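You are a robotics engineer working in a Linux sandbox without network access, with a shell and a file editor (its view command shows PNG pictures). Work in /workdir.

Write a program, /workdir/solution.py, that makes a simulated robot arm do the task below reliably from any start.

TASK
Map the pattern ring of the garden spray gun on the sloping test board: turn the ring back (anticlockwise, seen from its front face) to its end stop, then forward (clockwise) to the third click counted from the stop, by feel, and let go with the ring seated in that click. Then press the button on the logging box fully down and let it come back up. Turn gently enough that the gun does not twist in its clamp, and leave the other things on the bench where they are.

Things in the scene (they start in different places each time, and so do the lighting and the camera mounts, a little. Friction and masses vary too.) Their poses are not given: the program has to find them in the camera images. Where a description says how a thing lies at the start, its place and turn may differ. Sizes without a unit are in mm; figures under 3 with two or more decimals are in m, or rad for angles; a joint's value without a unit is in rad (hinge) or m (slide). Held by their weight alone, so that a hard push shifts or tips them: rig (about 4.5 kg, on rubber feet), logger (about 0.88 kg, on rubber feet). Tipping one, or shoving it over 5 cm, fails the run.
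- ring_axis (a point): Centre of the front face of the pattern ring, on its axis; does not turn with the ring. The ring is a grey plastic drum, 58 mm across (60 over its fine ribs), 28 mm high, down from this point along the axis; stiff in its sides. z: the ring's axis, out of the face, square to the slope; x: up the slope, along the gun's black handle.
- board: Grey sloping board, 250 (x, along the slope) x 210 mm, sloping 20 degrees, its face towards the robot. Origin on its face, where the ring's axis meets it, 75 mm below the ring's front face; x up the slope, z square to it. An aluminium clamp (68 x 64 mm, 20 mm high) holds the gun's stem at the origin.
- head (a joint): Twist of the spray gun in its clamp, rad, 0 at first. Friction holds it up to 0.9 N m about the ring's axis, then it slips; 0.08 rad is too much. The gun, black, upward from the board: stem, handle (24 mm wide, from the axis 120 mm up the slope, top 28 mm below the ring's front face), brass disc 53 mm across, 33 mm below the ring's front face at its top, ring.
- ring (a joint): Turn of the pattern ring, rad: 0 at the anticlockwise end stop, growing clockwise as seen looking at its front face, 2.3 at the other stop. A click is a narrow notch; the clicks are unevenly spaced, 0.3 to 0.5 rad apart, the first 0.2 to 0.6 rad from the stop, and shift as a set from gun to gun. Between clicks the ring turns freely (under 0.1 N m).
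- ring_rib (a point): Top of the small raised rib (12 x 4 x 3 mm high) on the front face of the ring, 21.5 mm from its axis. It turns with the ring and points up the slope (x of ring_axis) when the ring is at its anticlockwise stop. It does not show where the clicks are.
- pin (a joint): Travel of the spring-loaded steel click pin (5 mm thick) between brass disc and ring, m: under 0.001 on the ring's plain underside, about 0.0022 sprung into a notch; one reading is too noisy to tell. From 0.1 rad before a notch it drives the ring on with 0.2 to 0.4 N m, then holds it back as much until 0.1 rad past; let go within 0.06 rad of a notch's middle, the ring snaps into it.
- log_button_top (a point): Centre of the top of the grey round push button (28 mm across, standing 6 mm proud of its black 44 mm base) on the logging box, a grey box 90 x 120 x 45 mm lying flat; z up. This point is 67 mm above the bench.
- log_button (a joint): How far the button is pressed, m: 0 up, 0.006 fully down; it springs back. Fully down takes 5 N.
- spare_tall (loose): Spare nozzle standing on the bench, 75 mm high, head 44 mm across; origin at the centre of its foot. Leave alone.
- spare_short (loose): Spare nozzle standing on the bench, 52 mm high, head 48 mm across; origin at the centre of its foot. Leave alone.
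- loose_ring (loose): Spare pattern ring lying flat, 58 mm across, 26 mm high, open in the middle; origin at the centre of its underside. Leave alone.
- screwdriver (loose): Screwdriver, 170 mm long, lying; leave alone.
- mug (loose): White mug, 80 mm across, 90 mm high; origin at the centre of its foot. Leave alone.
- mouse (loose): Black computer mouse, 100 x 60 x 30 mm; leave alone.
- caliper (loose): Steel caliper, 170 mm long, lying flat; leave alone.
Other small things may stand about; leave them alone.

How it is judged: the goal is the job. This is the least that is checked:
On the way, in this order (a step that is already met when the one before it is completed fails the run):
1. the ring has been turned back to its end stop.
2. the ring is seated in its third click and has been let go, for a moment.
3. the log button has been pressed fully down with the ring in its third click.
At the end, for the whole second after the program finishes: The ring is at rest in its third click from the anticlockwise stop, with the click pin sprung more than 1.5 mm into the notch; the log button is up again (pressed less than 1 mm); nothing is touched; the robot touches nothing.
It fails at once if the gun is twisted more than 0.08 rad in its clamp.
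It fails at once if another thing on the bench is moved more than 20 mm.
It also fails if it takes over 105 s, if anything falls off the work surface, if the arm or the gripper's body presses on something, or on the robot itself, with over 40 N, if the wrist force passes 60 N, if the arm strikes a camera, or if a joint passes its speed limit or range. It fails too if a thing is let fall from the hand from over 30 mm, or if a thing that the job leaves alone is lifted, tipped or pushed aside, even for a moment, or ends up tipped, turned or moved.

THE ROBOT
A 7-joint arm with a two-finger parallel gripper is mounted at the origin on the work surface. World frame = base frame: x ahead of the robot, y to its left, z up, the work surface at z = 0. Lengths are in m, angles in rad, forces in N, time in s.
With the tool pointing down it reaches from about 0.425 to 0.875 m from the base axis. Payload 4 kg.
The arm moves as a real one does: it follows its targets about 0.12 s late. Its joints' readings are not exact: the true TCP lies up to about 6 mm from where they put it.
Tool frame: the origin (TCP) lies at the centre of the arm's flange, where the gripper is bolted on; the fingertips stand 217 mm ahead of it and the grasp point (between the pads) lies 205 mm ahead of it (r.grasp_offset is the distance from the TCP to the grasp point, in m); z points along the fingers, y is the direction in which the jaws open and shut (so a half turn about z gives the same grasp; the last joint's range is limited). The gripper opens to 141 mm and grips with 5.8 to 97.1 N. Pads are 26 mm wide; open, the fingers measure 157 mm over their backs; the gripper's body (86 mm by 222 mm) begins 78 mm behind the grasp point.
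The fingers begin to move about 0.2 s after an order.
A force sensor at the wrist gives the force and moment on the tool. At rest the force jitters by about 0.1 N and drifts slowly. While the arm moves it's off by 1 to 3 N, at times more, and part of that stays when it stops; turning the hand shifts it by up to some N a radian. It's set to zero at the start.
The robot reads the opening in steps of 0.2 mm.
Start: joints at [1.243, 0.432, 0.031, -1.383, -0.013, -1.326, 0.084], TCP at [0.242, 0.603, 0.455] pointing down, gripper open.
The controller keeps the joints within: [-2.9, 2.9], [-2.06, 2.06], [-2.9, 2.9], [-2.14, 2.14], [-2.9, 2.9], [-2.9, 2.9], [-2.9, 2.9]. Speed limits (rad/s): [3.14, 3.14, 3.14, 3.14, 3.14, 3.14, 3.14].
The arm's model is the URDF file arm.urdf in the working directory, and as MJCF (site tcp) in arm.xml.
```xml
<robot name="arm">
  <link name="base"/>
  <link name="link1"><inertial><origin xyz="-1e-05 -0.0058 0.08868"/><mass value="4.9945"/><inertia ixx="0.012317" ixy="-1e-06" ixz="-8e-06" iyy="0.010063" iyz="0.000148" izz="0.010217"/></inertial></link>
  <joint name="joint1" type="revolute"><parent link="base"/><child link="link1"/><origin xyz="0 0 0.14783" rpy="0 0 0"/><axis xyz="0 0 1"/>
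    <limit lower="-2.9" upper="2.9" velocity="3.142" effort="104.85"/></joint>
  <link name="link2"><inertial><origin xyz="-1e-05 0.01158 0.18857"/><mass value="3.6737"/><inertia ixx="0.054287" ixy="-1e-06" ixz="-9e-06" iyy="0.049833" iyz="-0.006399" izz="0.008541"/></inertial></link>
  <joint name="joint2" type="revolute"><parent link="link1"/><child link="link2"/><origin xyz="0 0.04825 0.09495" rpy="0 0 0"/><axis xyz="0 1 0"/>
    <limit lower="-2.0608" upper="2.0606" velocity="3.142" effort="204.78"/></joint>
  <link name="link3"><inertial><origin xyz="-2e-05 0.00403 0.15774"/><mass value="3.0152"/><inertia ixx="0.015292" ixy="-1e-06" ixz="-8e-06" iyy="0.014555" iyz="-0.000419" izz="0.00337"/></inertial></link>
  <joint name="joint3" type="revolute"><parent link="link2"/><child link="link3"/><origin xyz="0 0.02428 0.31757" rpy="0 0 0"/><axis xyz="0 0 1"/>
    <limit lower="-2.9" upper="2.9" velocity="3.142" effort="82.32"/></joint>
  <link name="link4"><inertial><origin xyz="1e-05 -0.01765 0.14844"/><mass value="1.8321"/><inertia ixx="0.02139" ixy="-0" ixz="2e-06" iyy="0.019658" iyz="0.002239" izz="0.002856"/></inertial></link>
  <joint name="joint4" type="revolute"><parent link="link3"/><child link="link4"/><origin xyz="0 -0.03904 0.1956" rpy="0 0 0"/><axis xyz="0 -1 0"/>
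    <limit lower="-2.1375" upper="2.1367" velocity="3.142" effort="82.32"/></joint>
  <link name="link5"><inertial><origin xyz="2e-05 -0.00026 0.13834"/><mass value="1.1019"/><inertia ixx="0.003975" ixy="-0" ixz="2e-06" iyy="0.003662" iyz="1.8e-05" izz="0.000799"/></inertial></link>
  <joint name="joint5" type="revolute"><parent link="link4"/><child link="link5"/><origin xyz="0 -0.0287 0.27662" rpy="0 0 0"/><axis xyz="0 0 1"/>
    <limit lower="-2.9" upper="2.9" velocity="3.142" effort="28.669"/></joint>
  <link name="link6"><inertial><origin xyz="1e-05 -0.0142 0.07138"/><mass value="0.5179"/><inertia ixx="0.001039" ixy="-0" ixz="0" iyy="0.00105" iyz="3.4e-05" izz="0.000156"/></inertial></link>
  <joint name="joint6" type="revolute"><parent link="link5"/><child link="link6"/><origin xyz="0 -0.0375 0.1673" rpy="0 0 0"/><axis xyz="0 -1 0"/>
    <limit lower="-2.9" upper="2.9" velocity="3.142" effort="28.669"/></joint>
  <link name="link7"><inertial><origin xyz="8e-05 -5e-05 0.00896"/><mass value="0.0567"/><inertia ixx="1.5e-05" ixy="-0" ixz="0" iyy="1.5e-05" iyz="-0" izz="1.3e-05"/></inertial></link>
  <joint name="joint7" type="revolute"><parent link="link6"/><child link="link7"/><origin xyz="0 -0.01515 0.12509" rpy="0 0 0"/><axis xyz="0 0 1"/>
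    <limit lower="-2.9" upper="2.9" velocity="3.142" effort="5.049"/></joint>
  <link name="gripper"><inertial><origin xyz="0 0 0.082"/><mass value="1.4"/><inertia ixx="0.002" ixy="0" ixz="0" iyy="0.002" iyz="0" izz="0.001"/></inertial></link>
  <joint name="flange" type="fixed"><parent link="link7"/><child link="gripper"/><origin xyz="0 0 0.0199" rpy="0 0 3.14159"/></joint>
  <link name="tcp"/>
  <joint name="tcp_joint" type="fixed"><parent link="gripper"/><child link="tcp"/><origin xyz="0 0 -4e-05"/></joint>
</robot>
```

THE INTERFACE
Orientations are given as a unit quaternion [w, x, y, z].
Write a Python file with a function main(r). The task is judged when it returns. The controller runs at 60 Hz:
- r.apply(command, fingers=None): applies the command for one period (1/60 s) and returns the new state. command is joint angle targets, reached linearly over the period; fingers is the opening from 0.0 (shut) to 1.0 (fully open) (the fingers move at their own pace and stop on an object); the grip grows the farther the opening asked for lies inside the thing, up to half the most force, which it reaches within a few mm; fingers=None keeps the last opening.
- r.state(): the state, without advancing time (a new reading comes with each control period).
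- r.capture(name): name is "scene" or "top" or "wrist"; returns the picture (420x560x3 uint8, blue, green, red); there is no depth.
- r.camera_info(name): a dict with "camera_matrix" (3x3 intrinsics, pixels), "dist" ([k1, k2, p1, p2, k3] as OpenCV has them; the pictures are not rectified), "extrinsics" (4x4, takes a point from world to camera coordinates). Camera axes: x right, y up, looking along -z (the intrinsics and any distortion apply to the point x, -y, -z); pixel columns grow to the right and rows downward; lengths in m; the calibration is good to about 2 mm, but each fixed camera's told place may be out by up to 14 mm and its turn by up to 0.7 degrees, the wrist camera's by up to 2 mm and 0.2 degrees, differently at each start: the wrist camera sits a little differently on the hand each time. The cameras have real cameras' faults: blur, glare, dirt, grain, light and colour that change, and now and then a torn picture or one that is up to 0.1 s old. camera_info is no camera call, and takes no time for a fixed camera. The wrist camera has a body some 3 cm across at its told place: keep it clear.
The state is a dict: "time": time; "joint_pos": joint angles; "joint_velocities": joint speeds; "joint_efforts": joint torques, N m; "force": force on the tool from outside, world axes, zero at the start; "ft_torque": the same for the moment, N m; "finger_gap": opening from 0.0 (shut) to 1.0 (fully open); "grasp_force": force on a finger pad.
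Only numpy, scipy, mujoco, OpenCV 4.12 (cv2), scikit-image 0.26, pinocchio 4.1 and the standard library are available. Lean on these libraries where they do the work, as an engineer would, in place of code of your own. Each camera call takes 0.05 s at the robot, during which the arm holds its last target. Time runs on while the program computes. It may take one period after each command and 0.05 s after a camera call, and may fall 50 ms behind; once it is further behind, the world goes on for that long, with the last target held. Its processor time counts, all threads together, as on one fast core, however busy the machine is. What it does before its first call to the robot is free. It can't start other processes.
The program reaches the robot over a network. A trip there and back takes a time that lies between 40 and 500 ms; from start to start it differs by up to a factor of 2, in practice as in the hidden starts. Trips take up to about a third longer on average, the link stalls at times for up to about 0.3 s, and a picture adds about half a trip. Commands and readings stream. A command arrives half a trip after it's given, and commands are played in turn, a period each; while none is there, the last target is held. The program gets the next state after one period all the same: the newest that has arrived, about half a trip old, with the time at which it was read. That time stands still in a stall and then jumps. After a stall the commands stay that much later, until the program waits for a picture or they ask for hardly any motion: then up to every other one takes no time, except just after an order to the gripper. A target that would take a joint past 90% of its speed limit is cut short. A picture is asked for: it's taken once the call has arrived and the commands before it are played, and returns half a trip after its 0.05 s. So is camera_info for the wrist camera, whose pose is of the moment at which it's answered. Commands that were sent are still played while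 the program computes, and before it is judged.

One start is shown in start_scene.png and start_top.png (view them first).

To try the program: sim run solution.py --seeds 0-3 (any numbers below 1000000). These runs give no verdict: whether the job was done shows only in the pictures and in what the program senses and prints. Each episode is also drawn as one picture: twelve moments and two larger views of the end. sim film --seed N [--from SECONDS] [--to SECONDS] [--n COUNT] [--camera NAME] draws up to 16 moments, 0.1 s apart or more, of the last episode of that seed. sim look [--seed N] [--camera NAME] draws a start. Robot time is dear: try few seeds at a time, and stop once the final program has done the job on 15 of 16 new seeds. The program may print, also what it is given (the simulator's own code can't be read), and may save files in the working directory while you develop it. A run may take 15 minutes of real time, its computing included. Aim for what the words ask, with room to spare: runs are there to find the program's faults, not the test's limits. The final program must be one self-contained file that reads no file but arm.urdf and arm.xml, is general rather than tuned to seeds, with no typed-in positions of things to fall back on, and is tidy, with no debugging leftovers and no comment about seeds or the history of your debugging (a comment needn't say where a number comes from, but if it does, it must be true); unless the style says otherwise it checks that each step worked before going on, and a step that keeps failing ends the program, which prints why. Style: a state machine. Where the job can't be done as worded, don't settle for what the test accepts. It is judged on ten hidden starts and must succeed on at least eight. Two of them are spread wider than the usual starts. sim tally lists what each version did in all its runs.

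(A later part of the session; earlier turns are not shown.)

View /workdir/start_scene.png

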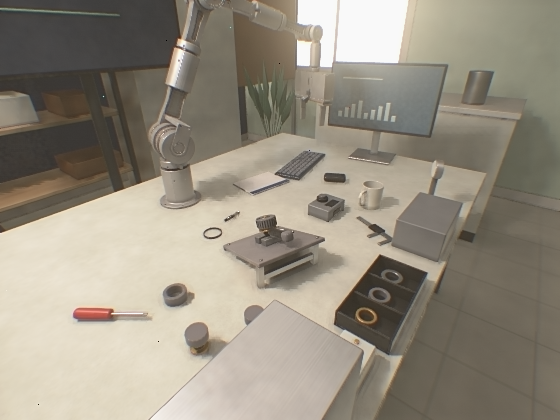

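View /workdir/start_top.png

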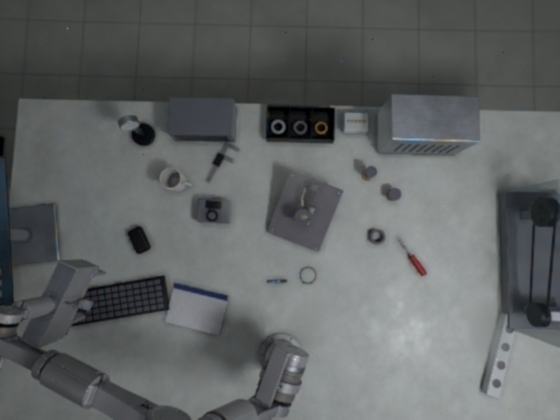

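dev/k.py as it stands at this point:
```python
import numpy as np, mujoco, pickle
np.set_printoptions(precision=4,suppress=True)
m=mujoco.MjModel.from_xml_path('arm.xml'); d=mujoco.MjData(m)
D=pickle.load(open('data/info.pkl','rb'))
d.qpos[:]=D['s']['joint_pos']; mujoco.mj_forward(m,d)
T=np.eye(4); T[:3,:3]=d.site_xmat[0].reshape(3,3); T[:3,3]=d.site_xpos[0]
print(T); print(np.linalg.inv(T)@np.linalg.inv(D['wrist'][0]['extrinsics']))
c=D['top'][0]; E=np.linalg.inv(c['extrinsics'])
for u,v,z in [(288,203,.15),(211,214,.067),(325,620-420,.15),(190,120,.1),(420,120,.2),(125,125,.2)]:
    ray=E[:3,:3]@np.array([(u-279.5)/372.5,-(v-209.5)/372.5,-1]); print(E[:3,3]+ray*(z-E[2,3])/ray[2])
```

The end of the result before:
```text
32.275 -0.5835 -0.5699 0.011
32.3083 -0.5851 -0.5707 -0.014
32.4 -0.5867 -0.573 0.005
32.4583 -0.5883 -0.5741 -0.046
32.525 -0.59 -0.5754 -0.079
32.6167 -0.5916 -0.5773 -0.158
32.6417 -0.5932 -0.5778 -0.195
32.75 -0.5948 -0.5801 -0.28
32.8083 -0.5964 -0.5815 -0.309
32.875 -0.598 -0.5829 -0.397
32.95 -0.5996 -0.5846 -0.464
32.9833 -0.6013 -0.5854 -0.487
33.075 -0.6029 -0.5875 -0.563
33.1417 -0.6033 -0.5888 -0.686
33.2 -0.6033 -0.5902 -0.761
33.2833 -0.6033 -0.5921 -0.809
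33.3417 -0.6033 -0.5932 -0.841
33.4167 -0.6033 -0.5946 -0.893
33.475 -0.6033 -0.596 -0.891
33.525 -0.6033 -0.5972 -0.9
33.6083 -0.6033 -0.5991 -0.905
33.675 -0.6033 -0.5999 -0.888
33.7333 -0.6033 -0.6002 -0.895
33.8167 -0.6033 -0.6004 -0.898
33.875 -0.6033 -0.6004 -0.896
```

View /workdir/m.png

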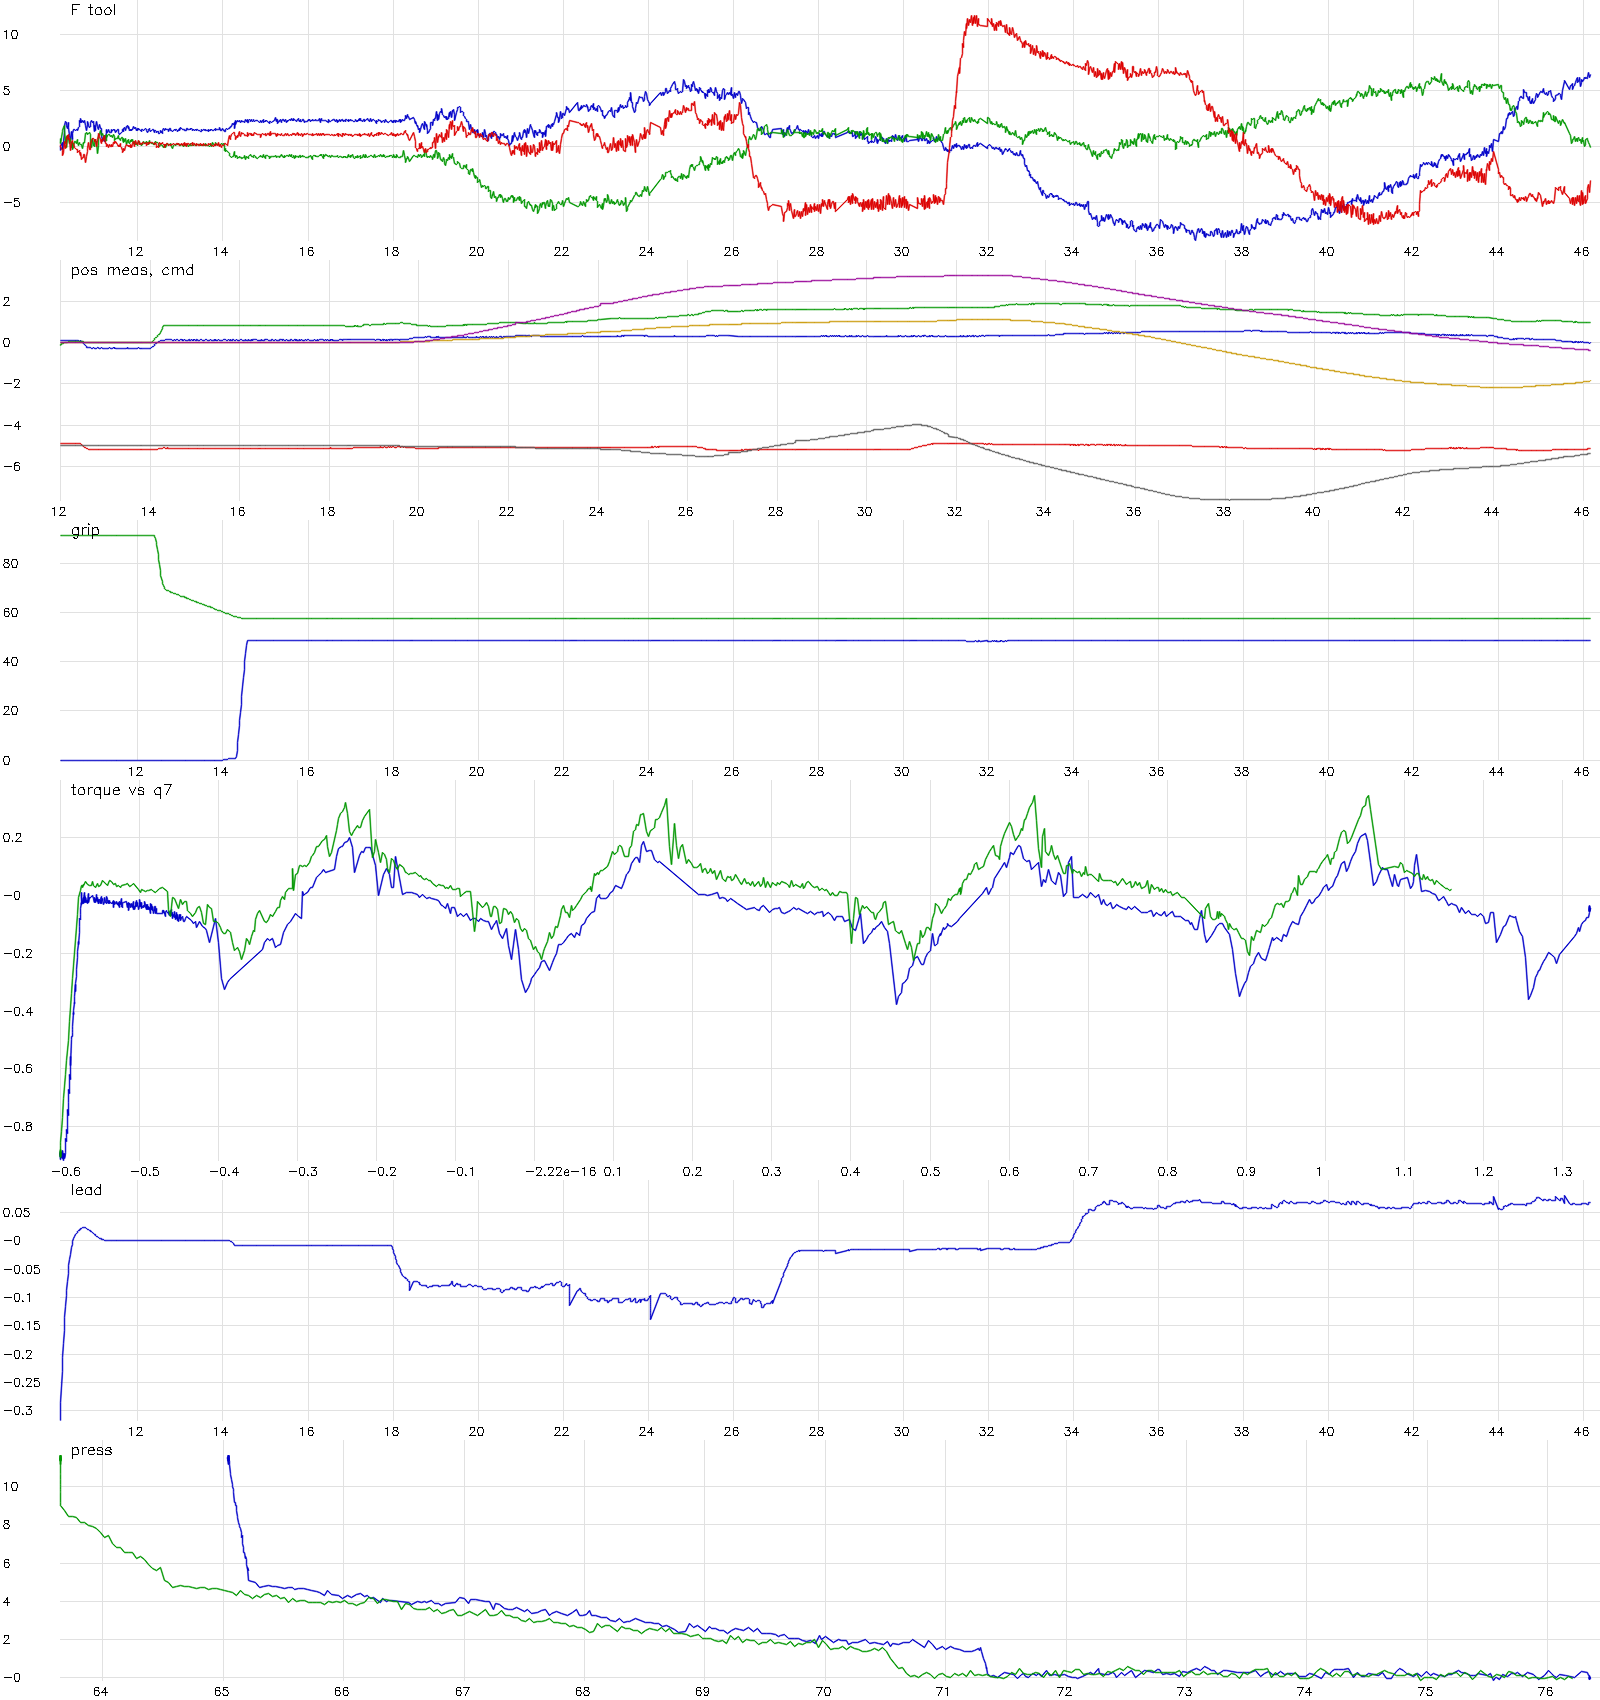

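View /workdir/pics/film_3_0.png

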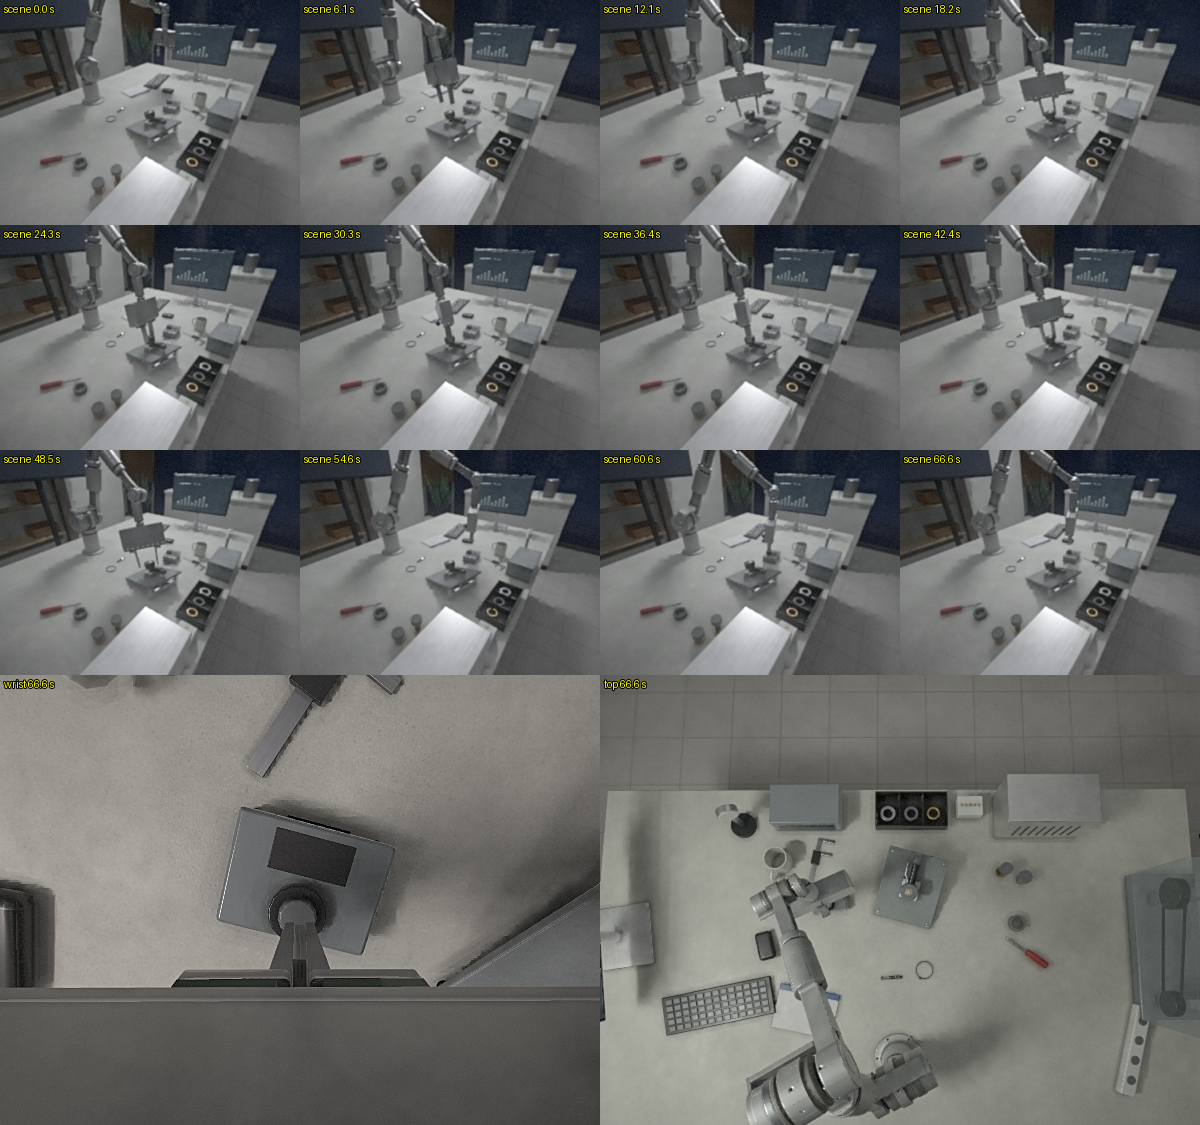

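```bash
cd /workdir; cat > solution.py <<'E'
"""Set a spray gun's pattern ring to its third click by feel, then press the log button.

The top camera finds the rig and the logger roughly, the wrist camera finely, and a touch gives
the ring's height. The end stop and the clicks are found from the torque at the wrist.
Turns of the ring and of the hand count clockwise, seen from the ring's front face.
"""
from collections import Counter
from enum import Enum, auto

import cv2
import mujoco
import numpy as np
from scipy.ndimage import map_coordinates, uniform_filter1d
from scipy.optimize import least_squares
from scipy.signal import detrend
from scipy.spatial.transform import Rotation

DT = 1 / 60
MAX_TRIES = 3

# The robot
FINGERTIP = 0.217
FULL_OPENING = 0.141
JOINT_LIMITS = np.array([2.9, 2.06, 2.9, 2.14, 2.9, 2.9, 2.9])
MEAN_JOINT_SPEEDS = np.array([0.7, 0.7, 0.7, 0.7, 0.9, 0.9, 1.25])
ELBOW_SWINGS = (0.0, -0.3, -0.6, -0.8, -1.0, -1.2)  # joint 3; swinging out lets the hand come nearer
WRIST_CLEAR_ROWS = 286                              # below this the gripper fills the wrist picture
FACING = np.diag([1.0, -1.0, -1.0])                 # the tool pointing at a thing's top face

# The things
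SLOPE = np.radians(20)
RING_RADIUS = 0.029
RING_ABOVE_BOARD = 0.075
RING_ABOVE_BENCH = 0.13         # rough; only to start the search from
RING_TRAVEL = 2.3
HOLES = 12                      # spray holes in the ring's face, one of them in line with the rib
HOLE_PITCH = 2 * np.pi / HOLES
HOLE_CIRCLE = 0.011
WANTED_CLICK = 3
FIRST_CLICK_RANGE = (0.2, 0.6)
CLICK_SPACING_RANGE = (0.3, 0.5)
BUTTON_ABOVE_BENCH = 0.067
BUTTON_STROKE = 0.006

# Heights of the fingertips over the ring's face or the button, and finger openings
FAR_LOOK, NEAR_LOOK, PROBE_START, GRASP_HEIGHT = 0.13, 0.05, 0.014, -0.018
SHUT, GRIPPING, AROUND_RING, OPEN = 0.003, 0.052, 0.068, 0.092

# Turning. The lead is how far the command may run ahead of the last angle felt; it bounds the
# overshoot whatever the link's delay.
TURN_SPEED = 0.25
FREE_LEAD, BLIND_LEAD, SEATING_LEAD = 0.085, 0.045, 0.03
STOP_STIFFNESS = 40.0           # N m/rad, fingers and end stop together
STOP_TORQUE = 0.55              # more than a click holds
TORQUE_CEILING = 0.66           # well short of the clamp's 0.9
STOP_WINDOW = 0.05              # creep this near to where the stop may be
CLICK_CONTRAST = 0.13           # least rise of the torque across a click


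class StepFailed(Exception):
    pass


def require(condition, why):
    if not condition:
        raise StepFailed(why)


# ---------------------------------------------------------------- geometry

def rot(axes, angles):
    return Rotation.from_euler(axes, angles).as_matrix()


def pose(position, rotation):
    T = np.eye(4)
    T[:3, :3], T[:3, 3] = rotation, position
    return T


def transform(T, points):
    return points @ T[:3, :3].T + T[:3, 3]


def grid(*axes):
    return np.stack(np.meshgrid(*axes), -1).reshape(-1, len(axes))


def wrap(angle, period):
    return (angle + period / 2) % period - period / 2


def tool_over(thing, height, turn=0.0):
    """Tool pose on a thing's z axis, with the fingertips at a height over its origin."""
    return thing @ pose([0, 0, height + FINGERTIP], FACING @ rot("z", turn))


# ---------------------------------------------------------------- edge models
# Rows of: point, outward normal, shade (1 darker inside, -1 lighter inside, 0 either).

def line(a, b, n, shade):
    """Edge from a to b with the inside on its left."""
    a, b = np.array(a, float), np.array(b, float)
    normal = np.cross(b - a, [0, 0, 1]) / np.linalg.norm(b - a)
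    return np.array([[*(a + (b - a) * (i + 1) / (n + 1)), *normal, shade] for i in range(n)])


def rectangle(x0, x1, half_width, z, n, shade):
    corners = [(x0, -half_width, z), (x1, -half_width, z), (x1, half_width, z), (x0, half_width, z)]
    return np.vstack([line(corners[i - 1], corners[i], n, shade) for i in range(4)])


def circle(radius, z, n, shade):
    angles = np.arange(n) * 2 * np.pi / n
    return np.array([[radius * c, radius * s, z, c, s, 0, shade] for c, s in zip(np.cos(angles), np.sin(angles))])


def board_and_ring_edges(n):
    return np.vstack([rectangle(-0.125, 0.125, 0.105, -RING_ABOVE_BOARD, 2 * n, 0),
                      circle(RING_RADIUS, 0, 2 * n, 0)])


def rig_edges(n):
    """Board, ring and the gun's handle, about the centre of the ring's face."""
    return np.vstack([board_and_ring_edges(n),
                      line((0.04, -0.012, -0.04), (0.1, -0.012, -0.04), n, 1),
                      line((0.1, 0.012, -0.04), (0.04, 0.012, -0.04), n, 1)])


def logger_edges(n):
    """Lid, display, button base and button, about the centre of the button's top."""
    return np.vstack([rectangle(-0.025, 0.065, 0.06, -0.018, n, 0),
                      rectangle(0.027, 0.057, 0.03, -0.018, n, 1),
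                      circle(0.022, -0.008, 3 * n, 1),
                      circle(0.014, 0, 3 * n, -1)])


# ---------------------------------------------------------------- vision

class View:
    """An undistorted picture, as log brightness, with its projection."""

    def __init__(self, picture, lens, extrinsics, clear_rows=-4):
        K = np.asarray(lens["camera_matrix"], float)
        grey = cv2.undistort(cv2.cvtColor(picture, cv2.COLOR_BGR2GRAY), K, np.asarray(lens["dist"], float))
        self.image = np.log(grey.astype(np.float32) + 12)
        self.valid = np.zeros_like(self.image)
        self.valid[4:clear_rows, 4:-4] = 1
        self.P = K @ FACING @ np.asarray(extrinsics)[:3]

    def blurred(self, sigma):
        return cv2.GaussianBlur(self.image, (0, 0), sigma)

    def project(self, T, points):
        h = transform(T, points) @ self.P[:, :3].T + self.P[:, 3]
        return h[..., :2] / h[..., 2:]

    def project_edges(self, T, edges):
        """Pixels and outward image normals of a model's edges."""
        pixels = self.project(T, edges[:, :3])
        along = self.project(T, edges[:, :3] + 1e-4 * np.cross(edges[:, 3:6], [0, 0, 1])) - pixels
        normals = along[:, ::-1] * [1, -1]
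        return pixels, normals / np.linalg.norm(normals, axis=1, keepdims=True)

    def edge_field(self, sigma):
        """Image gradient, scaled to length one at clear edges and near zero on plain surfaces."""
        gy, gx = np.gradient(self.blurred(sigma))
        size = np.hypot(gx, gy)
        scale = self.valid / np.hypot(size, max(2.5 * np.median(size), 1e-3))
        return gx * scale, gy * scale


def sample(image, pixels):
    return map_coordinates(image, [pixels[..., 1], pixels[..., 0]], order=1)


def match(view, edges, positions, rotations, sigma):
    """For each position, the best agreement (up to 1) of model and image edges, and its rotation."""
    field = view.edge_field(sigma)
    origins = (positions @ view.P[:, :3].T + view.P[:, 3]).astype(np.float32)
    shade = edges[:, 6].astype(np.float32)
    scores = []
    for R in rotations:
        nx, ny = view.project_edges(pose(positions.mean(0), R), edges)[1].T.astype(np.float32)
        offsets = (edges[:, :3] @ R.T @ view.P[:, :3].T).astype(np.float32)
        u, v, w = (origins[:, None, k] + offsets[:, k] for k in range(3))
        gx, gy = (cv2.remap(g, u / w, v / w, cv2.INTER_LINEAR) for g in field)
        across, along = gx * nx + gy * ny, gx * ny - gy * nx
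        scores.append(np.where(shade == 0, across ** 2 - along ** 2, shade * across * np.abs(across)).mean(1))
    return np.max(scores, 0), np.argmax(scores, 0)


def search_near(view, edges, T, reach, step, yaws, sigma, heights=(0.0,)):
    """Best (score, pose) within a horizontal reach of T, over changes of yaw and height."""
    span = np.arange(-reach, reach + step / 2, step)
    positions = T[:3, 3] + grid(span, span, heights)
    rotations = [rot("z", yaw) @ T[:3, :3] for yaw in yaws]
    scores, which = match(view, edges, positions, rotations, sigma)
    best = scores.argmax()
    return scores[best], pose(positions[best], rotations[which[best]])


def search_bench(view, make_edges, height, slope, yaws):
    """Best (score, pose) of a thing anywhere ahead of the robot and within its reach."""
    step = 0.008
    positions = grid(np.arange(0.1, 0.9, step), np.arange(-0.8, 0.8, step), [height])
    distance = np.hypot(positions[:, 0], positions[:, 1])
    positions = positions[(distance > 0.35) & (distance < 0.9)]
    rotations = [rot("ZY", [yaw, -slope]) for yaw in yaws]
    scores, which = match(view, make_edges(4), positions, rotations, 1.5)
    fine_edges, fine_yaws = make_edges(10), np.linspace(-1, 1, 11) * (yaws[1] - yaws[0])
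    found = []
    for _ in range(10):
        best = scores.argmax()
        T = pose(positions[best], rotations[which[best]])
        found.append(search_near(view, fine_edges, T, step, 0.002, fine_yaws, 0.9))
        scores[np.linalg.norm(positions - positions[best], axis=1) < 0.03] = -1
    return max(found, key=lambda candidate: candidate[0])


def refine(view, edges, T):
    """Fit the position and yaw of a model to the nearest image edges."""
    image = view.blurred(0.7)

    def moved(x):
        return pose(T[:3, 3] + x[:3], rot("z", x[3]) @ T[:3, :3])

    for reach in (4, 2.5, 1.5, 1.5):
        pixels, normals = view.project_edges(T, edges)
        offsets = np.arange(-reach, reach + 0.01, 0.125)
        at, half = pixels[:, None] + offsets[:, None] * normals[:, None], normals[:, None] / 2
        rise = sample(image, at + half) - sample(image, at - half)
        rise = np.where(edges[:, 6:] == 0, np.abs(rise), edges[:, 6:] * rise)
        peak = rise.argmax(1)
        good = (peak > 0) & (peak < len(offsets) - 1) & (rise.max(1) > 0.008) & (sample(view.valid, pixels) > 0.99)
        require(good.mean() > 0.2, "too few edges are visible in the wrist picture")
        seen = at[np.arange(len(at)), peak]
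        fit = least_squares(lambda x: ((view.project(moved(x), edges[:, :3]) - seen) * normals).sum(1)[good],
                            np.zeros(4), loss="cauchy", f_scale=0.5, x_scale=1e-3, max_nfev=12)
        T = moved(fit.x)
    return T


def fit_spray_holes(view, ring):
    """The ring's pose centred on its spray holes, and their turn (None if they do not show)."""
    spots = view.blurred(2.0) - view.blurred(0.7)
    T, phase = ring, 0.0
    for reach, turn in ((0.003, HOLE_PITCH / 2), (0.0005, 0.05)):
        span = np.linspace(-reach, reach, 13)
        x, y, phases = grid(span, span, phase + np.linspace(-turn, turn, 13)).T[..., None]
        angles = phases + HOLE_PITCH * np.arange(HOLES)
        holes = np.stack([x + HOLE_CIRCLE * np.cos(angles), y - HOLE_CIRCLE * np.sin(angles), 0 * angles], -1)
        darkness = np.sort(sample(spots, view.project(T, holes)), 1)[:, 1:-2].mean(1)
        best = darkness.argmax()
        T, phase = T @ pose([x[best, 0], y[best, 0], 0], np.eye(3)), phases[best, 0]
    return (T, phase) if darkness[best] > 0.03 else (ring, None)


def rib_relief(view, ring, angles):
    """How much relief the ring's face shows across the radius at each angle."""
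    radius, side = np.linspace(0.017, 0.026, 12), np.linspace(-0.004, 0.004, 25)[:, None]
    c, s = np.cos(angles)[:, None, None], np.sin(angles)[:, None, None]
    points = np.stack(np.broadcast_arrays(radius * c - side * s, -radius * s - side * c, 0.0015), -1)
    return detrend(sample(view.image, view.project(ring, points)).mean(2)).std(1)


def possible_ring_angles(sightings):
    """Angles from the stop that the ring may be at, smallest first, from (view, pose, hole phase)s.

    The holes give the angle up to their pitch; a clearly seen rib rules out the smaller ones.
    """
    sightings = [s for s in sightings if s[2] is not None]
    phases = np.array([phase for _, _, phase in sightings])
    if not sightings or np.abs(wrap(phases - phases[0], HOLE_PITCH)).max() > STOP_WINDOW:
        return None
    phase = phases[0] + wrap(phases - phases[0], HOLE_PITCH).mean()
    angles = (phase + STOP_WINDOW) % HOLE_PITCH - STOP_WINDOW + HOLE_PITCH * np.arange(HOLES)
    relief = sum(rib_relief(view, ring, angles) for view, ring, _ in sightings)
    second, best = np.argsort(relief)[-2:]
    in_range = angles < RING_TRAVEL + STOP_WINDOW
    first = best if in_range[best] and relief[best] > 2.5 * relief[second] else 0
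    return angles[in_range][first:]


# ---------------------------------------------------------------- the arm

class Arm:
    """Kinematics, motion, fingers and the wrist camera."""

    def __init__(self, robot):
        self.model = mujoco.MjModel.from_xml_path("arm.xml")
        self.data = mujoco.MjData(self.model)
        self.robot = robot
        self.state = robot.state()
        self.q = np.array(self.state["joint_pos"])
        self.opening = FULL_OPENING
        self.lens = robot.camera_info("wrist")
        self.camera_mount = np.linalg.inv(self.fk(self.q)) @ np.linalg.inv(self.lens["extrinsics"])

    def fk(self, q):
        self.data.qpos[:] = q
        mujoco.mj_kinematics(self.model, self.data)
        return pose(self.data.site_xpos[0], self.data.site_xmat[0].reshape(3, 3))

    def ik(self, T, q):
        """Joint angles near q for the tool pose T, with joint 3 left as it is."""
        q, J = np.array(q), np.zeros((6, 7))
        for _ in range(60):
            now = self.fk(q)
            error = np.r_[T[:3, 3] - now[:3, 3], Rotation.from_matrix(T[:3, :3] @ now[:3, :3].T).as_rotvec()]
            if np.abs(error).max() < 1e-6:
                return q
            mujoco.mj_comPos(self.model, self.data)
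            mujoco.mj_jacSite(self.model, self.data, J[:3], J[3:], 0)
            J[:, 2] = 0
            change = J.T @ np.linalg.solve(J @ J.T + 1e-6 * np.eye(6), error)
            q += change * min(1, 0.3 / np.abs(change).max())
        raise StepFailed("the place is out of the arm's reach")

    def posture_over(self, thing, height):
        """Joint angles over a thing, joint 7 centred, from which the hand can work all the way down."""
        bearing = np.arctan2(thing[1, 3], thing[0, 3])
        for swing in ELBOW_SWINGS:
            guess = [bearing - 0.75 * swing, 0.3, swing, -1.8, -0.6 * swing, -0.8, 0.0]
            q = self.ik(tool_over(thing, height), guess)
            lowest = self.ik(tool_over(thing, GRASP_HEIGHT), q)
            if np.all(np.maximum(np.abs(q), np.abs(lowest)) < JOINT_LIMITS - 0.06):
                break
        q[6] = 0.0
        return q

    def solve_over(self, thing, height, wrist=None):
        """Joint angles on a thing's axis, with joint 7 at the angle wrist, or left as it is."""
        now = thing[:3, :3].T @ self.fk(self.q)[:3, :3]
        q = self.ik(tool_over(thing, height, np.arctan2(-now[1, 0], now[0, 0])), self.q)
        q[6] = self.q[6] if wrist is None else wrist
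        return q

    def tool(self):
        return self.fk(self.state["joint_pos"])

    def height_over(self, thing):
        return (self.tool()[:3, 3] - thing[:3, 3]) @ thing[:3, 2] - FINGERTIP

    def step(self, q=None):
        if q is not None:
            require(np.all(np.abs(q) < JOINT_LIMITS - 0.005), "a joint would leave its range")
            self.q = q
        self.state = self.robot.apply(self.q, self.opening / FULL_OPENING)

    def wait_for(self, condition, seconds, why):
        """Hold until the condition has been true of the readings for some seconds."""
        since = self.state["time"]
        for _ in range(int(4 / DT)):
            self.step()
            if not condition():
                since = self.state["time"]
            elif self.state["time"] - since >= seconds:
                return
        raise StepFailed(why)

    def settle(self):
        self.wait_for(lambda: np.abs(self.state["joint_pos"] - self.q).max() < 0.02
                      and np.abs(self.state["joint_velocities"]).max() < 0.02, 0.12, "the arm does not come to rest")

    def move(self, goal, least_seconds=0.7, force_limit=np.inf):
        """Minimum-jerk move in joint space."""
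        require(np.all(np.abs(goal) < JOINT_LIMITS - 0.005), "the place is out of the joints' range")
        start, force = self.q, self.state["force"]
        steps = int(max(least_seconds, (np.abs(goal - start) / MEAN_JOINT_SPEEDS).max()) / DT)
        for s in np.arange(1, steps + 1) / steps:
            self.step(start + (goal - start) * s ** 3 * (10 - 15 * s + 6 * s * s))
            require(np.linalg.norm(self.state["force"] - force) < force_limit, "the hand ran into something")

    def move_fingers(self, opening, seconds):
        for self.opening in np.linspace(self.opening, opening, int(seconds / DT)):
            self.step()

    def gap(self):
        return self.state["finger_gap"] * FULL_OPENING

    def wait_for_fingers(self):
        self.wait_for(lambda: abs(self.gap() - self.opening) < 0.004, 0.0, "the fingers do not move")

    def tare(self):
        """Mean force and moment with the arm at rest."""
        self.settle()
        readings = []
        for _ in range(15):
            self.step()
            readings.append([self.state["force"], self.state["ft_torque"]])
        return np.mean(readings, 0)

    def look(self):
        self.settle()
        picture = self.robot.capture("wrist")
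        self.state = self.robot.state()
        return View(picture, self.lens, np.linalg.inv(self.tool() @ self.camera_mount), WRIST_CLEAR_ROWS)

    def push(self, thing, force, speed, lowest):
        """Go down a thing's axis until it pushes back with a force; returns rows of height and force."""
        zero = self.tare()[0]
        height = (self.fk(self.q)[:3, 3] - thing[:3, 3]) @ thing[:3, 2] - FINGERTIP
        trace = []
        while len(trace) < 3 or min(f for _, f in trace[-3:]) < force:
            require(height > lowest, "the fingertips met nothing where they should have")
            lead = self.height_over(thing) - height
            height -= DT * (speed if lead < 0.003 else speed / 8)
            self.step(self.solve_over(thing, height))
            trace.append((self.height_over(thing), (self.state["force"] - zero) @ thing[:3, 2]))
        return np.array(trace)


# ---------------------------------------------------------------- the ring in the hand

class HeldRing:
    """Turns the gripped ring with joint 7, giving way to sideways loads. Angles are joint 7's."""

    def __init__(self, arm, ring, zero):
        self.arm, self.ring = arm, ring.copy()
        self.zero_force, self.zero_moment = zero
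        self.torques = [0.0]

    @property
    def angle(self):
        return self.arm.state["joint_pos"][6]

    @property
    def torque(self):
        """Clockwise torque of the hand on the ring."""
        return np.median(self.torques[-3:])

    def turn_towards(self, goal, lead):
        """One control period towards the goal, crawling once the command is a lead ahead."""
        arm = self.arm
        command = arm.q[6]
        direction = np.sign(goal - command)
        room = lead - direction * (command - self.angle)
        crawl = 0.003 * DT
        command += direction * min(np.clip(0.25 * room, crawl, TURN_SPEED * DT), abs(goal - command))

        force = arm.state["force"] - self.zero_force
        load = np.linalg.norm(force)
        require(load < 35, "the hand loads the ring too much")
        if load > 6:
            self.ring[:3, 3] += force * (1 - 6 / load) * 2e-4 * DT
        arm.step(arm.solve_over(self.ring, GRASP_HEIGHT, command))
        self.torques.append((arm.state["ft_torque"] - self.zero_moment) @ self.ring[:3, 2])
        require(arm.state["grasp_force"] > 10, "the grip on the ring was lost")

    def turn_to(self, goal, lead):
        while abs(self.arm.q[6] - goal) > 1e-6:
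            self.turn_towards(goal, lead)

    def lead_near_stop(self):
        """The lead with which meeting the stop now would keep the torque under its ceiling."""
        return max(TORQUE_CEILING + min(self.torque, 0), 0) / STOP_STIFFNESS + 0.002


def find_clicks(angles, torques):
    """Middles of the clicks met in a clockwise sweep; the last need be only just past its middle.

    A click draws the ring on and then holds it back, so the torque rises across its middle.
    """
    step = 0.002
    at = np.arange(angles[0], angles[-1], step)
    if len(at) * step < 0.18:
        return []
    torque = np.interp(at, np.maximum.accumulate(angles), torques)
    half = int(0.08 / step)
    rise = np.correlate(torque, np.r_[-np.ones(half), 0, np.ones(half)] / half)
    smooth = uniform_filter1d(torque, 11, mode="nearest")
    friction = np.median(torque)
    clicks, armed = [], True
    for i, value in enumerate(rise):
        if value < 0:
            armed = True
        elif armed and value > CLICK_CONTRAST:
            armed = False
            end = min(i + 2 * half + 1, len(at))
            trough = i + smooth[i:end].argmin()
            flank = smooth[trough:trough + int(0.12 / step)]
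            clicks.append(at[trough] + step * np.sum(flank < friction))
    return clicks


# ---------------------------------------------------------------- the job

class State(Enum):
    SURVEY = auto()
    FIND_RING = auto()
    TOUCH_RING = auto()
    GRASP_RING = auto()
    TURN_BACK = auto()
    TURN_FORWARD = auto()
    RELEASE_RING = auto()
    CHECK_RING = auto()
    FIND_BUTTON = auto()
    PRESS_BUTTON = auto()
    DONE = auto()


RESUME_AT = {
    State.TOUCH_RING: State.FIND_RING,
    State.GRASP_RING: State.FIND_RING,
    State.TURN_BACK: State.FIND_RING,
    State.TURN_FORWARD: State.TURN_BACK,
    State.CHECK_RING: State.FIND_RING,
    State.PRESS_BUTTON: State.FIND_BUTTON,
}


class Job:
    """One method for each state: it returns the next state or raises StepFailed."""

    def __init__(self, robot):
        self.robot = robot
        self.arm = Arm(robot)
        self.failures = Counter()
        self.ring = self.button = None  # poses
        self.working_on = None          # pose of the thing that the hand is close over
        self.ring_angles = None         # angles from the stop that the ring may be at
        self.held = None
        self.possible_stops = self.stop = self.click = None  # angles of joint 7

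    def run(self):
        state = State.SURVEY
        while state is not State.DONE:
            try:
                state = getattr(self, state.name.lower())()
            except StepFailed as why:
                self.failures[state] += 1
                self.report(f"{state.name} failed: {why}")
                if self.failures[state] >= MAX_TRIES:
                    self.report(f"giving up after {MAX_TRIES} tries of {state.name}")
                    break
                state = RESUME_AT.get(state, state)
        self.withdraw(FAR_LOOK)
        self.arm.settle()

    def report(self, text):
        print(f"{self.arm.state['time']:5.1f} s  {text}")

    def let_go(self):
        self.arm.move_fingers(AROUND_RING, 0.7)
        self.arm.opening = OPEN
        self.arm.wait_for_fingers()
        self.held = None

    def withdraw(self, height):
        """Let go, and rise along the axis of whatever the hand is over."""
        if self.held:
            self.let_go()
        if self.working_on is not None:
            self.arm.move(self.arm.solve_over(self.working_on, height), 0.9)
            self.working_on = None

    def survey(self):
        camera = self.robot.camera_info("top")
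        rigs, loggers = [], []
        for _ in range(3):
            view = View(self.robot.capture("top"), camera, camera["extrinsics"])
            rigs.append(search_bench(view, rig_edges, RING_ABOVE_BENCH, SLOPE, np.radians(np.arange(-60, 61, 6))))
            loggers.append(search_bench(view, logger_edges, BUTTON_ABOVE_BENCH, 0, np.radians(np.arange(0, 360, 15))))
            rig_score, self.ring = max(rigs, key=lambda found: found[0])
            logger_score, self.button = max(loggers, key=lambda found: found[0])
            if min(rig_score, logger_score) > 0.6:
                break
        require(rig_score > 0.38, "the top camera does not show the rig")
        require(logger_score > 0.48, "the top camera does not show the logger")
        return State.FIND_RING

    def sight_ring(self):
        """A close look at the ring: the view, the ring's pose and the turn of its spray holes."""
        view = self.arm.look()
        score, ring = search_near(view, rig_edges(8), self.ring, 0.014, 0.001, (-0.015, 0, 0.015), 1.2)
        require(score > 0.25, "the wrist camera does not show the ring")
        return view, *fit_spray_holes(view, refine(view, board_and_ring_edges(20), ring))

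    def find_ring(self):
        arm, retries = self.arm, self.failures[State.FIND_RING]
        self.withdraw(FAR_LOOK)
        arm.opening = OPEN
        skew = (0.0, 0.6, -0.6)[retries]
        goal = arm.posture_over(self.ring, FAR_LOOK)
        goal[6] = skew
        arm.move(goal)
        view = arm.look()
        score, ring = search_near(view, rig_edges(8), self.ring, 0.04 + 0.02 * retries, 0.002,
                                  np.linspace(-0.12, 0.12, 9), 1.5, (-0.012, 0, 0.012))
        require(score > 0.3, "the wrist camera does not show the rig")
        self.ring = refine(view, board_and_ring_edges(20), ring)

        # Errors of the camera's mounting cancel between two looks half a turn apart.
        sightings = []
        for wrist in (skew - np.pi / 2, skew + np.pi / 2):
            goal = arm.posture_over(self.ring, NEAR_LOOK)
            goal[6] = wrist
            arm.move(goal)
            sightings.append(self.sight_ring())
        first, second = (ring for _, ring, _ in sightings)
        error = arm.tool()[:3, :3].T @ (second[:3, 3] - first[:3, 3]) / 2
        require(np.linalg.norm(error) < 0.01, "two looks at the ring disagree")
        arm.camera_mount[:2, 3] -= error[:2]
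        self.ring = pose((first[:3, 3] + second[:3, 3]) / 2, second[:3, :3])
        self.ring_angles = possible_ring_angles(sightings)
        self.report(f"ring at {self.ring[:3, 3].round(3)}, turned by one of "
                    f"{'any angle' if self.ring_angles is None else self.ring_angles.round(2)}")
        return State.TOUCH_RING

    def touch_ring(self):
        arm = self.arm
        arm.opening = SHUT
        self.working_on = self.ring
        wrist = 0.5 if self.ring_angles is None else self.ring_angles.mean() - RING_TRAVEL / 2
        arm.move(arm.solve_over(self.ring, PROBE_START, wrist), 1.0)
        arm.wait_for_fingers()
        face = arm.push(self.ring, 4.0, 0.005, -0.016)[-1, 0]
        require(face < PROBE_START - 0.001, "something is in the way over the ring")
        self.ring = self.working_on = self.ring @ pose([0, 0, face], np.eye(3))
        self.report(f"ring's face touched {1e3 * face:+.1f} mm from where it was seen")
        return State.GRASP_RING

    def grasp_ring(self):
        arm = self.arm
        arm.move(arm.solve_over(self.ring, 0.008), 0.5)
        arm.opening = OPEN
        arm.wait_for_fingers()
        arm.move(arm.solve_over(self.ring, GRASP_HEIGHT), 1.5, force_limit=12)
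        arm.opening = AROUND_RING
        self.held = HeldRing(arm, self.ring, arm.tare())
        arm.move_fingers(GRIPPING, 1.0)
        arm.wait_for(lambda: arm.state["grasp_force"] > 25, 0.15, "the fingers closed on nothing")
        require(abs(arm.gap() - 2 * RING_RADIUS) < 0.003, "the fingers closed on something other than the ring")
        self.possible_stops = None if self.ring_angles is None else self.held.angle - self.ring_angles
        return State.TURN_BACK

    def turn_back(self):
        held = self.held
        require(held, "the ring is not in the hand")
        farthest = held.angle - RING_TRAVEL - 0.1
        while held.torque > -STOP_TORQUE:
            require(held.angle > farthest + 0.01, "no end stop was felt")
            lead = BLIND_LEAD
            if self.possible_stops is not None:
                ahead = self.possible_stops[self.possible_stops < held.angle + STOP_WINDOW]
                if len(ahead):
                    lead = np.clip(held.angle - ahead.max() - STOP_WINDOW, held.lead_near_stop(), FREE_LEAD)
            held.turn_towards(farthest, lead)
        self.stop = held.angle - held.torque / STOP_STIFFNESS
        self.possible_stops = np.array([self.stop])
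        return State.TURN_FORWARD

    def turn_forward(self):
        held = self.held
        farthest = self.stop + FIRST_CLICK_RANGE[1] + (WANTED_CLICK - 1) * CLICK_SPACING_RANGE[1] + 0.15
        angles, torques, clicks = [], [], []
        while len(clicks) < WANTED_CLICK:
            require(held.angle < farthest - 0.01, f"only {len(clicks)} clicks were felt")
            nearly_there = len(clicks) == WANTED_CLICK - 1 and held.angle > clicks[-1] + 0.18
            held.turn_towards(farthest, SEATING_LEAD if nearly_there else FREE_LEAD * 0.8)
            require(held.torque < STOP_TORQUE + 0.1, "the ring is stuck")
            if held.angle > self.stop + 0.015:
                angles.append(held.angle - self.stop)
                torques.append(held.torques[-1])
                clicks = [self.stop + click for click in find_clicks(angles, torques)]
        gaps = np.diff([self.stop, *clicks])
        self.report(f"clicks felt at {np.cumsum(gaps).round(3)} rad from the stop")
        low, high = np.array([FIRST_CLICK_RANGE] + [CLICK_SPACING_RANGE] * (WANTED_CLICK - 1)).T
        require(np.all((gaps > low - 0.06) & (gaps < high + 0.06)), "the clicks are not spaced as they should be")
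        self.click = clicks[-1]
        held.turn_to(self.click, FREE_LEAD)
        self.arm.settle()
        return State.RELEASE_RING

    def release_ring(self):
        self.let_go()
        self.withdraw(NEAR_LOOK)
        return State.CHECK_RING

    def check_ring(self):
        """See, where the spray holes show, that the ring has stayed in its click."""
        felt = self.click - self.stop
        for _ in range(2):
            phase = self.sight_ring()[2]
            if phase is None:
                self.report("ring let go; its spray holes do not show, so feel alone vouches for it")
                return State.FIND_BUTTON
            miss = wrap(phase - felt, HOLE_PITCH)
            if abs(miss) < 0.07:
                self.report(f"ring let go and seen {miss:+.3f} rad from where the click was felt")
                return State.FIND_BUTTON
        raise StepFailed(f"the ring lies {miss:+.2f} rad from its click")

    def find_button(self):
        arm, retries = self.arm, self.failures[State.FIND_BUTTON]
        self.withdraw(FAR_LOOK)
        goal = arm.posture_over(self.button, FAR_LOOK)
        goal[6] = (0.0, 0.6, -0.6)[retries]
        arm.move(goal)
        for height, reach in ((NEAR_LOOK + 0.01, 0.04 + 0.02 * retries), (PROBE_START, 0.012)):
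            view = arm.look()
            score, button = search_near(view, logger_edges(8), self.button, reach, 0.002,
                                        np.linspace(-0.16, 0.16, 9), 1.5)
            require(score > 0.45, "the wrist camera does not show the logger")
            self.button[:2] = refine(view, logger_edges(12), button)[:2]
            if height == PROBE_START:
                arm.opening = SHUT
            self.working_on = self.button
            arm.move(arm.solve_over(self.button, height), 1.0)
        return State.PRESS_BUTTON

    def press_button(self):
        arm = self.arm
        arm.wait_for_fingers()
        heights, forces = arm.push(self.button, 9.0, 0.004, -0.022).T
        untouched = np.flatnonzero(uniform_filter1d(forces, 5) < 0.9)
        stroke = heights[untouched[-1] if len(untouched) else 0] - heights[-1]
        require(stroke > BUTTON_STROKE - 0.001, f"the button went down only {1e3 * stroke:.1f} mm")
        arm.settle()
        arm.move(arm.solve_over(self.button, heights[-1] + 2 * BUTTON_STROKE), 1.0)
        self.report(f"button pressed {1e3 * stroke:.1f} mm to a hard stop, and let up")
        return State.DONE


def main(r):
    cv2.setNumThreads(1)
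    Job(r).run()
E
cat > dev/tail.py <<'E'

_main=main
def main(r):
    import pickle,sys,os,time
    rec=dict(log=[],pics=[],info={}); 
    class P:
        def state(s): return r.state()
        def camera_info(s,n): c=r.camera_info(n); rec['info'][n]=c; return c
        def capture(s,n): im=r.capture(n); rec['pics'].append((n,im,r.state(),tag())); return im
        def apply(s,q,f=None): st=r.apply(q,f); rec['log'].append((tag(),np.array(q),f,st)); return st
    def tag():
        f=sys._getframe(2)
        while f.f_back and f.f_back.f_code.co_name!='run': f=f.f_back
        return f.f_code.co_name
    try: _main(P())
    finally:
        n='%06d'%(abs(int(np.sum(rec['info']['top']['extrinsics'])*1e6))%1000000); print('REC',n)
        pickle.dump(rec,open(f'data/r{n}.pkl','wb'))
E
cat > dev/t_ik.py <<'E'
import sys,pickle; sys.path.insert(0,'.')
from solution import *
np.set_printoptions(precision=2,suppress=True,linewidth=170)
D=pickle.load(open('data/info.pkl','rb'))
class R:
    state=lambda s:D['s']; camera_info=lambda s,n:D[n][0]
a=Arm(R()); q0=a.q.copy(); rng=np.random.default_rng(0)
def low(qa,qb): return min(transform(a.fk(qa+(qb-qa)*s),np.array([[0,y,.217] for y in(-.055,.055)]))[:,2].min() for s in np.linspace(0,1,30))
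res=[]
for i in range(600):
    T=pose([rng.uniform(.45,.72),rng.uniform(-.22,.08),.13],rot('ZY',[rng.uniform(-.55,.55),-SLOPE])); L=pose([rng.uniform(.36,.65),rng.uniform(.13,.38),.067],rot('z',rng.uniform(-.8,.8)))
    try:
        qf=a.posture_over(T,FAR_LOOK); qn=a.posture_over(T,NEAR_LOOK); a.q=qn; qg=a.solve_over(T,GRASP_HEIGHT); ql=a.posture_over(L,FAR_LOOK); a.q=ql; qp=a.solve_over(L,-.01)
        dev=max(np.linalg.norm((np.linalg.inv(T)@a.fk(qn+(qg-qn)*s)@[0,0,.217,1])[:2]) for s in np.linspace(0,1,9))
        clr=min((np.linalg.inv(T)@a.fk(qn+(ql-qn)*s)@[0,0,.217,1])[2] for s in np.linspace(0,.4,9))
        res.append([np.hypot(*T[:2,3]),np.hypot(*L[:2,3]),qn[2],ql[2],min((JOINT_LIMITS-abs(q)).min() for q in(qf,qn,qg)),min((JOINT_LIMITS-abs(q)).min() for q in(ql,qp)),low(q0,qf),low(qf,qn),low(qn,ql),dev*1e3,clr,abs(qg[5])])
    except StepFailed as e: print(T[:2,3],L[:2,3],e)
res=np.array(res); print(res.min(0),res.max(0),sep='\n'); print(res[res[:,4]<.03][:20]); print(res[res[:,5]<.03][:10])
E
python3 dev/t_ik.py
```

```text
[0.47 0.03] [0.43 0.35] the place is out of the arm's reach
[ 0.46 -0.  ] [0.37 0.31] the place is out of the arm's reach
[ 0.45 -0.11] [0.55 0.2 ] the place is out of the arm's reach
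[ 0.48 -0.05] [0.59 0.25] the place is out of the arm's reach
[0.47 0.01] [0.48 0.2 ] the place is out of the arm's reach
[ 0.45 -0.08] [0.64 0.35] the place is out of the arm's reach
[ 0.47 -0.05] [0.59 0.28] the place is out of the arm's reach
[ 0.45 -0.  ] [0.55 0.3 ] the place is out of the arm's reach
[ 0.48 -0.04] [0.47 0.17] the place is out of the arm's reach
[0.46 0.08] [0.4  0.34] the place is out of the arm's reach
[ 0.47 -0.02] [0.47 0.18] the place is out of the arm's reach
[ 0.47 -0.11] [0.47 0.13] the place is out of the arm's reach
[ 0.46 -0.14] [0.37 0.27] the place is out of the arm's reach
[0.47 0.06] [0.39 0.37] the place is out of the arm's reach
[0.48 0.03] [0.56 0.38] the place is out of the arm's reach
[ 0.45 -0.06] [0.62 0.21] the place is out of the arm's reach
[ 0.46 -0.15] [0.4  0.16] the place is out of the arm's reach
[0.46 0.  ] [0.64 0.14] the place is out of the arm's reach
[ 0.45 -0.1 ] [0.51 0.3 ] the place is out of the arm's reach
[ 0.46 -0.02] [0.38 0.14] the place is out of the arm's reach
[0.46 0.05] [0.37 0.32] the place is out of the arm's reach
[ 0.47 -0.04] [0.45 0.36] the place is out of the arm's reach
[0.45 0.01] [0.63 0.36] the place is out of the arm's reach
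[ 0.48 -0.09] [0.51 0.19] the place is out of the arm's reach
[0.47 0.01] [0.56 0.2 ] the place is out of the arm's reach
[ 0.47 -0.05] [0.48 0.23] the place is out of the arm's reach
[ 0.47 -0.04] [0.57 0.22] the place is out of the arm's reach
[0.47 0.01] [0.38 0.37] the place is out of the arm's reach
[ 0.48 -0.01] [0.6  0.17] the place is out of the arm's reach
[0.46 0.08] [0.49 0.27] the place is out of the arm's reach
[ 0.48 -0.12] [0.58 0.29] the place is out of the arm's reach
[0.45 0.07] [0.51 0.24] the place is out of the arm's reach
[ 0.48 -0.05] [0.45 0.35] the place is out of the arm's reach
[ 0.47 -0.  ] [0.38 0.25] the place is out of the arm's reach
[ 0.46 -0.1 ] [0.62 0.37] the place is out of the arm's reach
[0.46 0.06] [0.56 0.28] the place is out of the arm's reach
[ 0.48 -0.13] [0.52 0.24] the place is out of the arm's reach
[ 0.45 -0.1 ] [0.53 0.34] the place is out of the arm's reach
[ 0.48 -0.07] [0.49 0.22] the place is out of the arm's reach
[0.49 0.03] [0.42 0.38] the place is out of the arm's reach
[ 0.47 -0.03] [0.47 0.24] the place is out of the arm's reach
[0.49 0.04] [0.45 0.15] the place is out of the arm's reach
[ 0.47 -0.02] [0.6  0.36] the place is out of the arm's reach
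[ 0.47 -0.13] [0.47 0.32] the place is out of the arm's reach
[ 0.46 -0.09] [0.57 0.23] the place is out of the arm's reach
[ 0.49 -0.  ] [0.58 0.3 ] the place is out of the arm's reach
[0.45 0.02] [0.54 0.34] the place is out of the arm's reach
[ 0.45 -0.01] [0.48 0.35] the place is out of the arm's reach
[ 0.49 -0.  ] [0.4  0.28] the place is out of the arm's reach
[0.46 0.05] [0.51 0.15] the place is out of the arm's reach
[ 0.45 -0.14] [0.44 0.18] the place is out of the arm's reach
[0.46 0.03] [0.55 0.27] the place is out of the arm's reach
[ 0.48 -0.09] [0.65 0.15] the place is out of the arm's reach
[ 0.48 -0.  ] [0.54 0.35] the place is out of the arm's reach
[ 0.49 -0.02] [0.41 0.35] the place is out of the arm's reach
[ 0.45 -0.04] [0.41 0.19] the place is out of the arm's reach
[0.47 0.02] [0.55 0.37] the place is out of the arm's reach
[0.46 0.  ] [0.6  0.23] the place is out of the arm's reach
[ 0.49 -0.01] [0.64 0.13] the place is out of the arm's reach
[ 0.46 -0.09] [0.61 0.34] the place is out of the arm's reach
[ 0.45 -0.19] [0.64 0.3 ] the place is out of the arm's reach
[0.45 0.02] [0.48 0.3 ] the place is out of the arm's reach
[0.48 0.01] [0.45 0.21] the place is out of the arm's reach
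[ 0.46  0.39 -1.   -1.    0.06  0.07  0.23  0.16  0.16  0.87 -0.    0.49]
[0.74 0.73 0.   0.   0.63 0.8  0.24 0.18 0.18 5.9  0.05 0.89]
[]
[]
```

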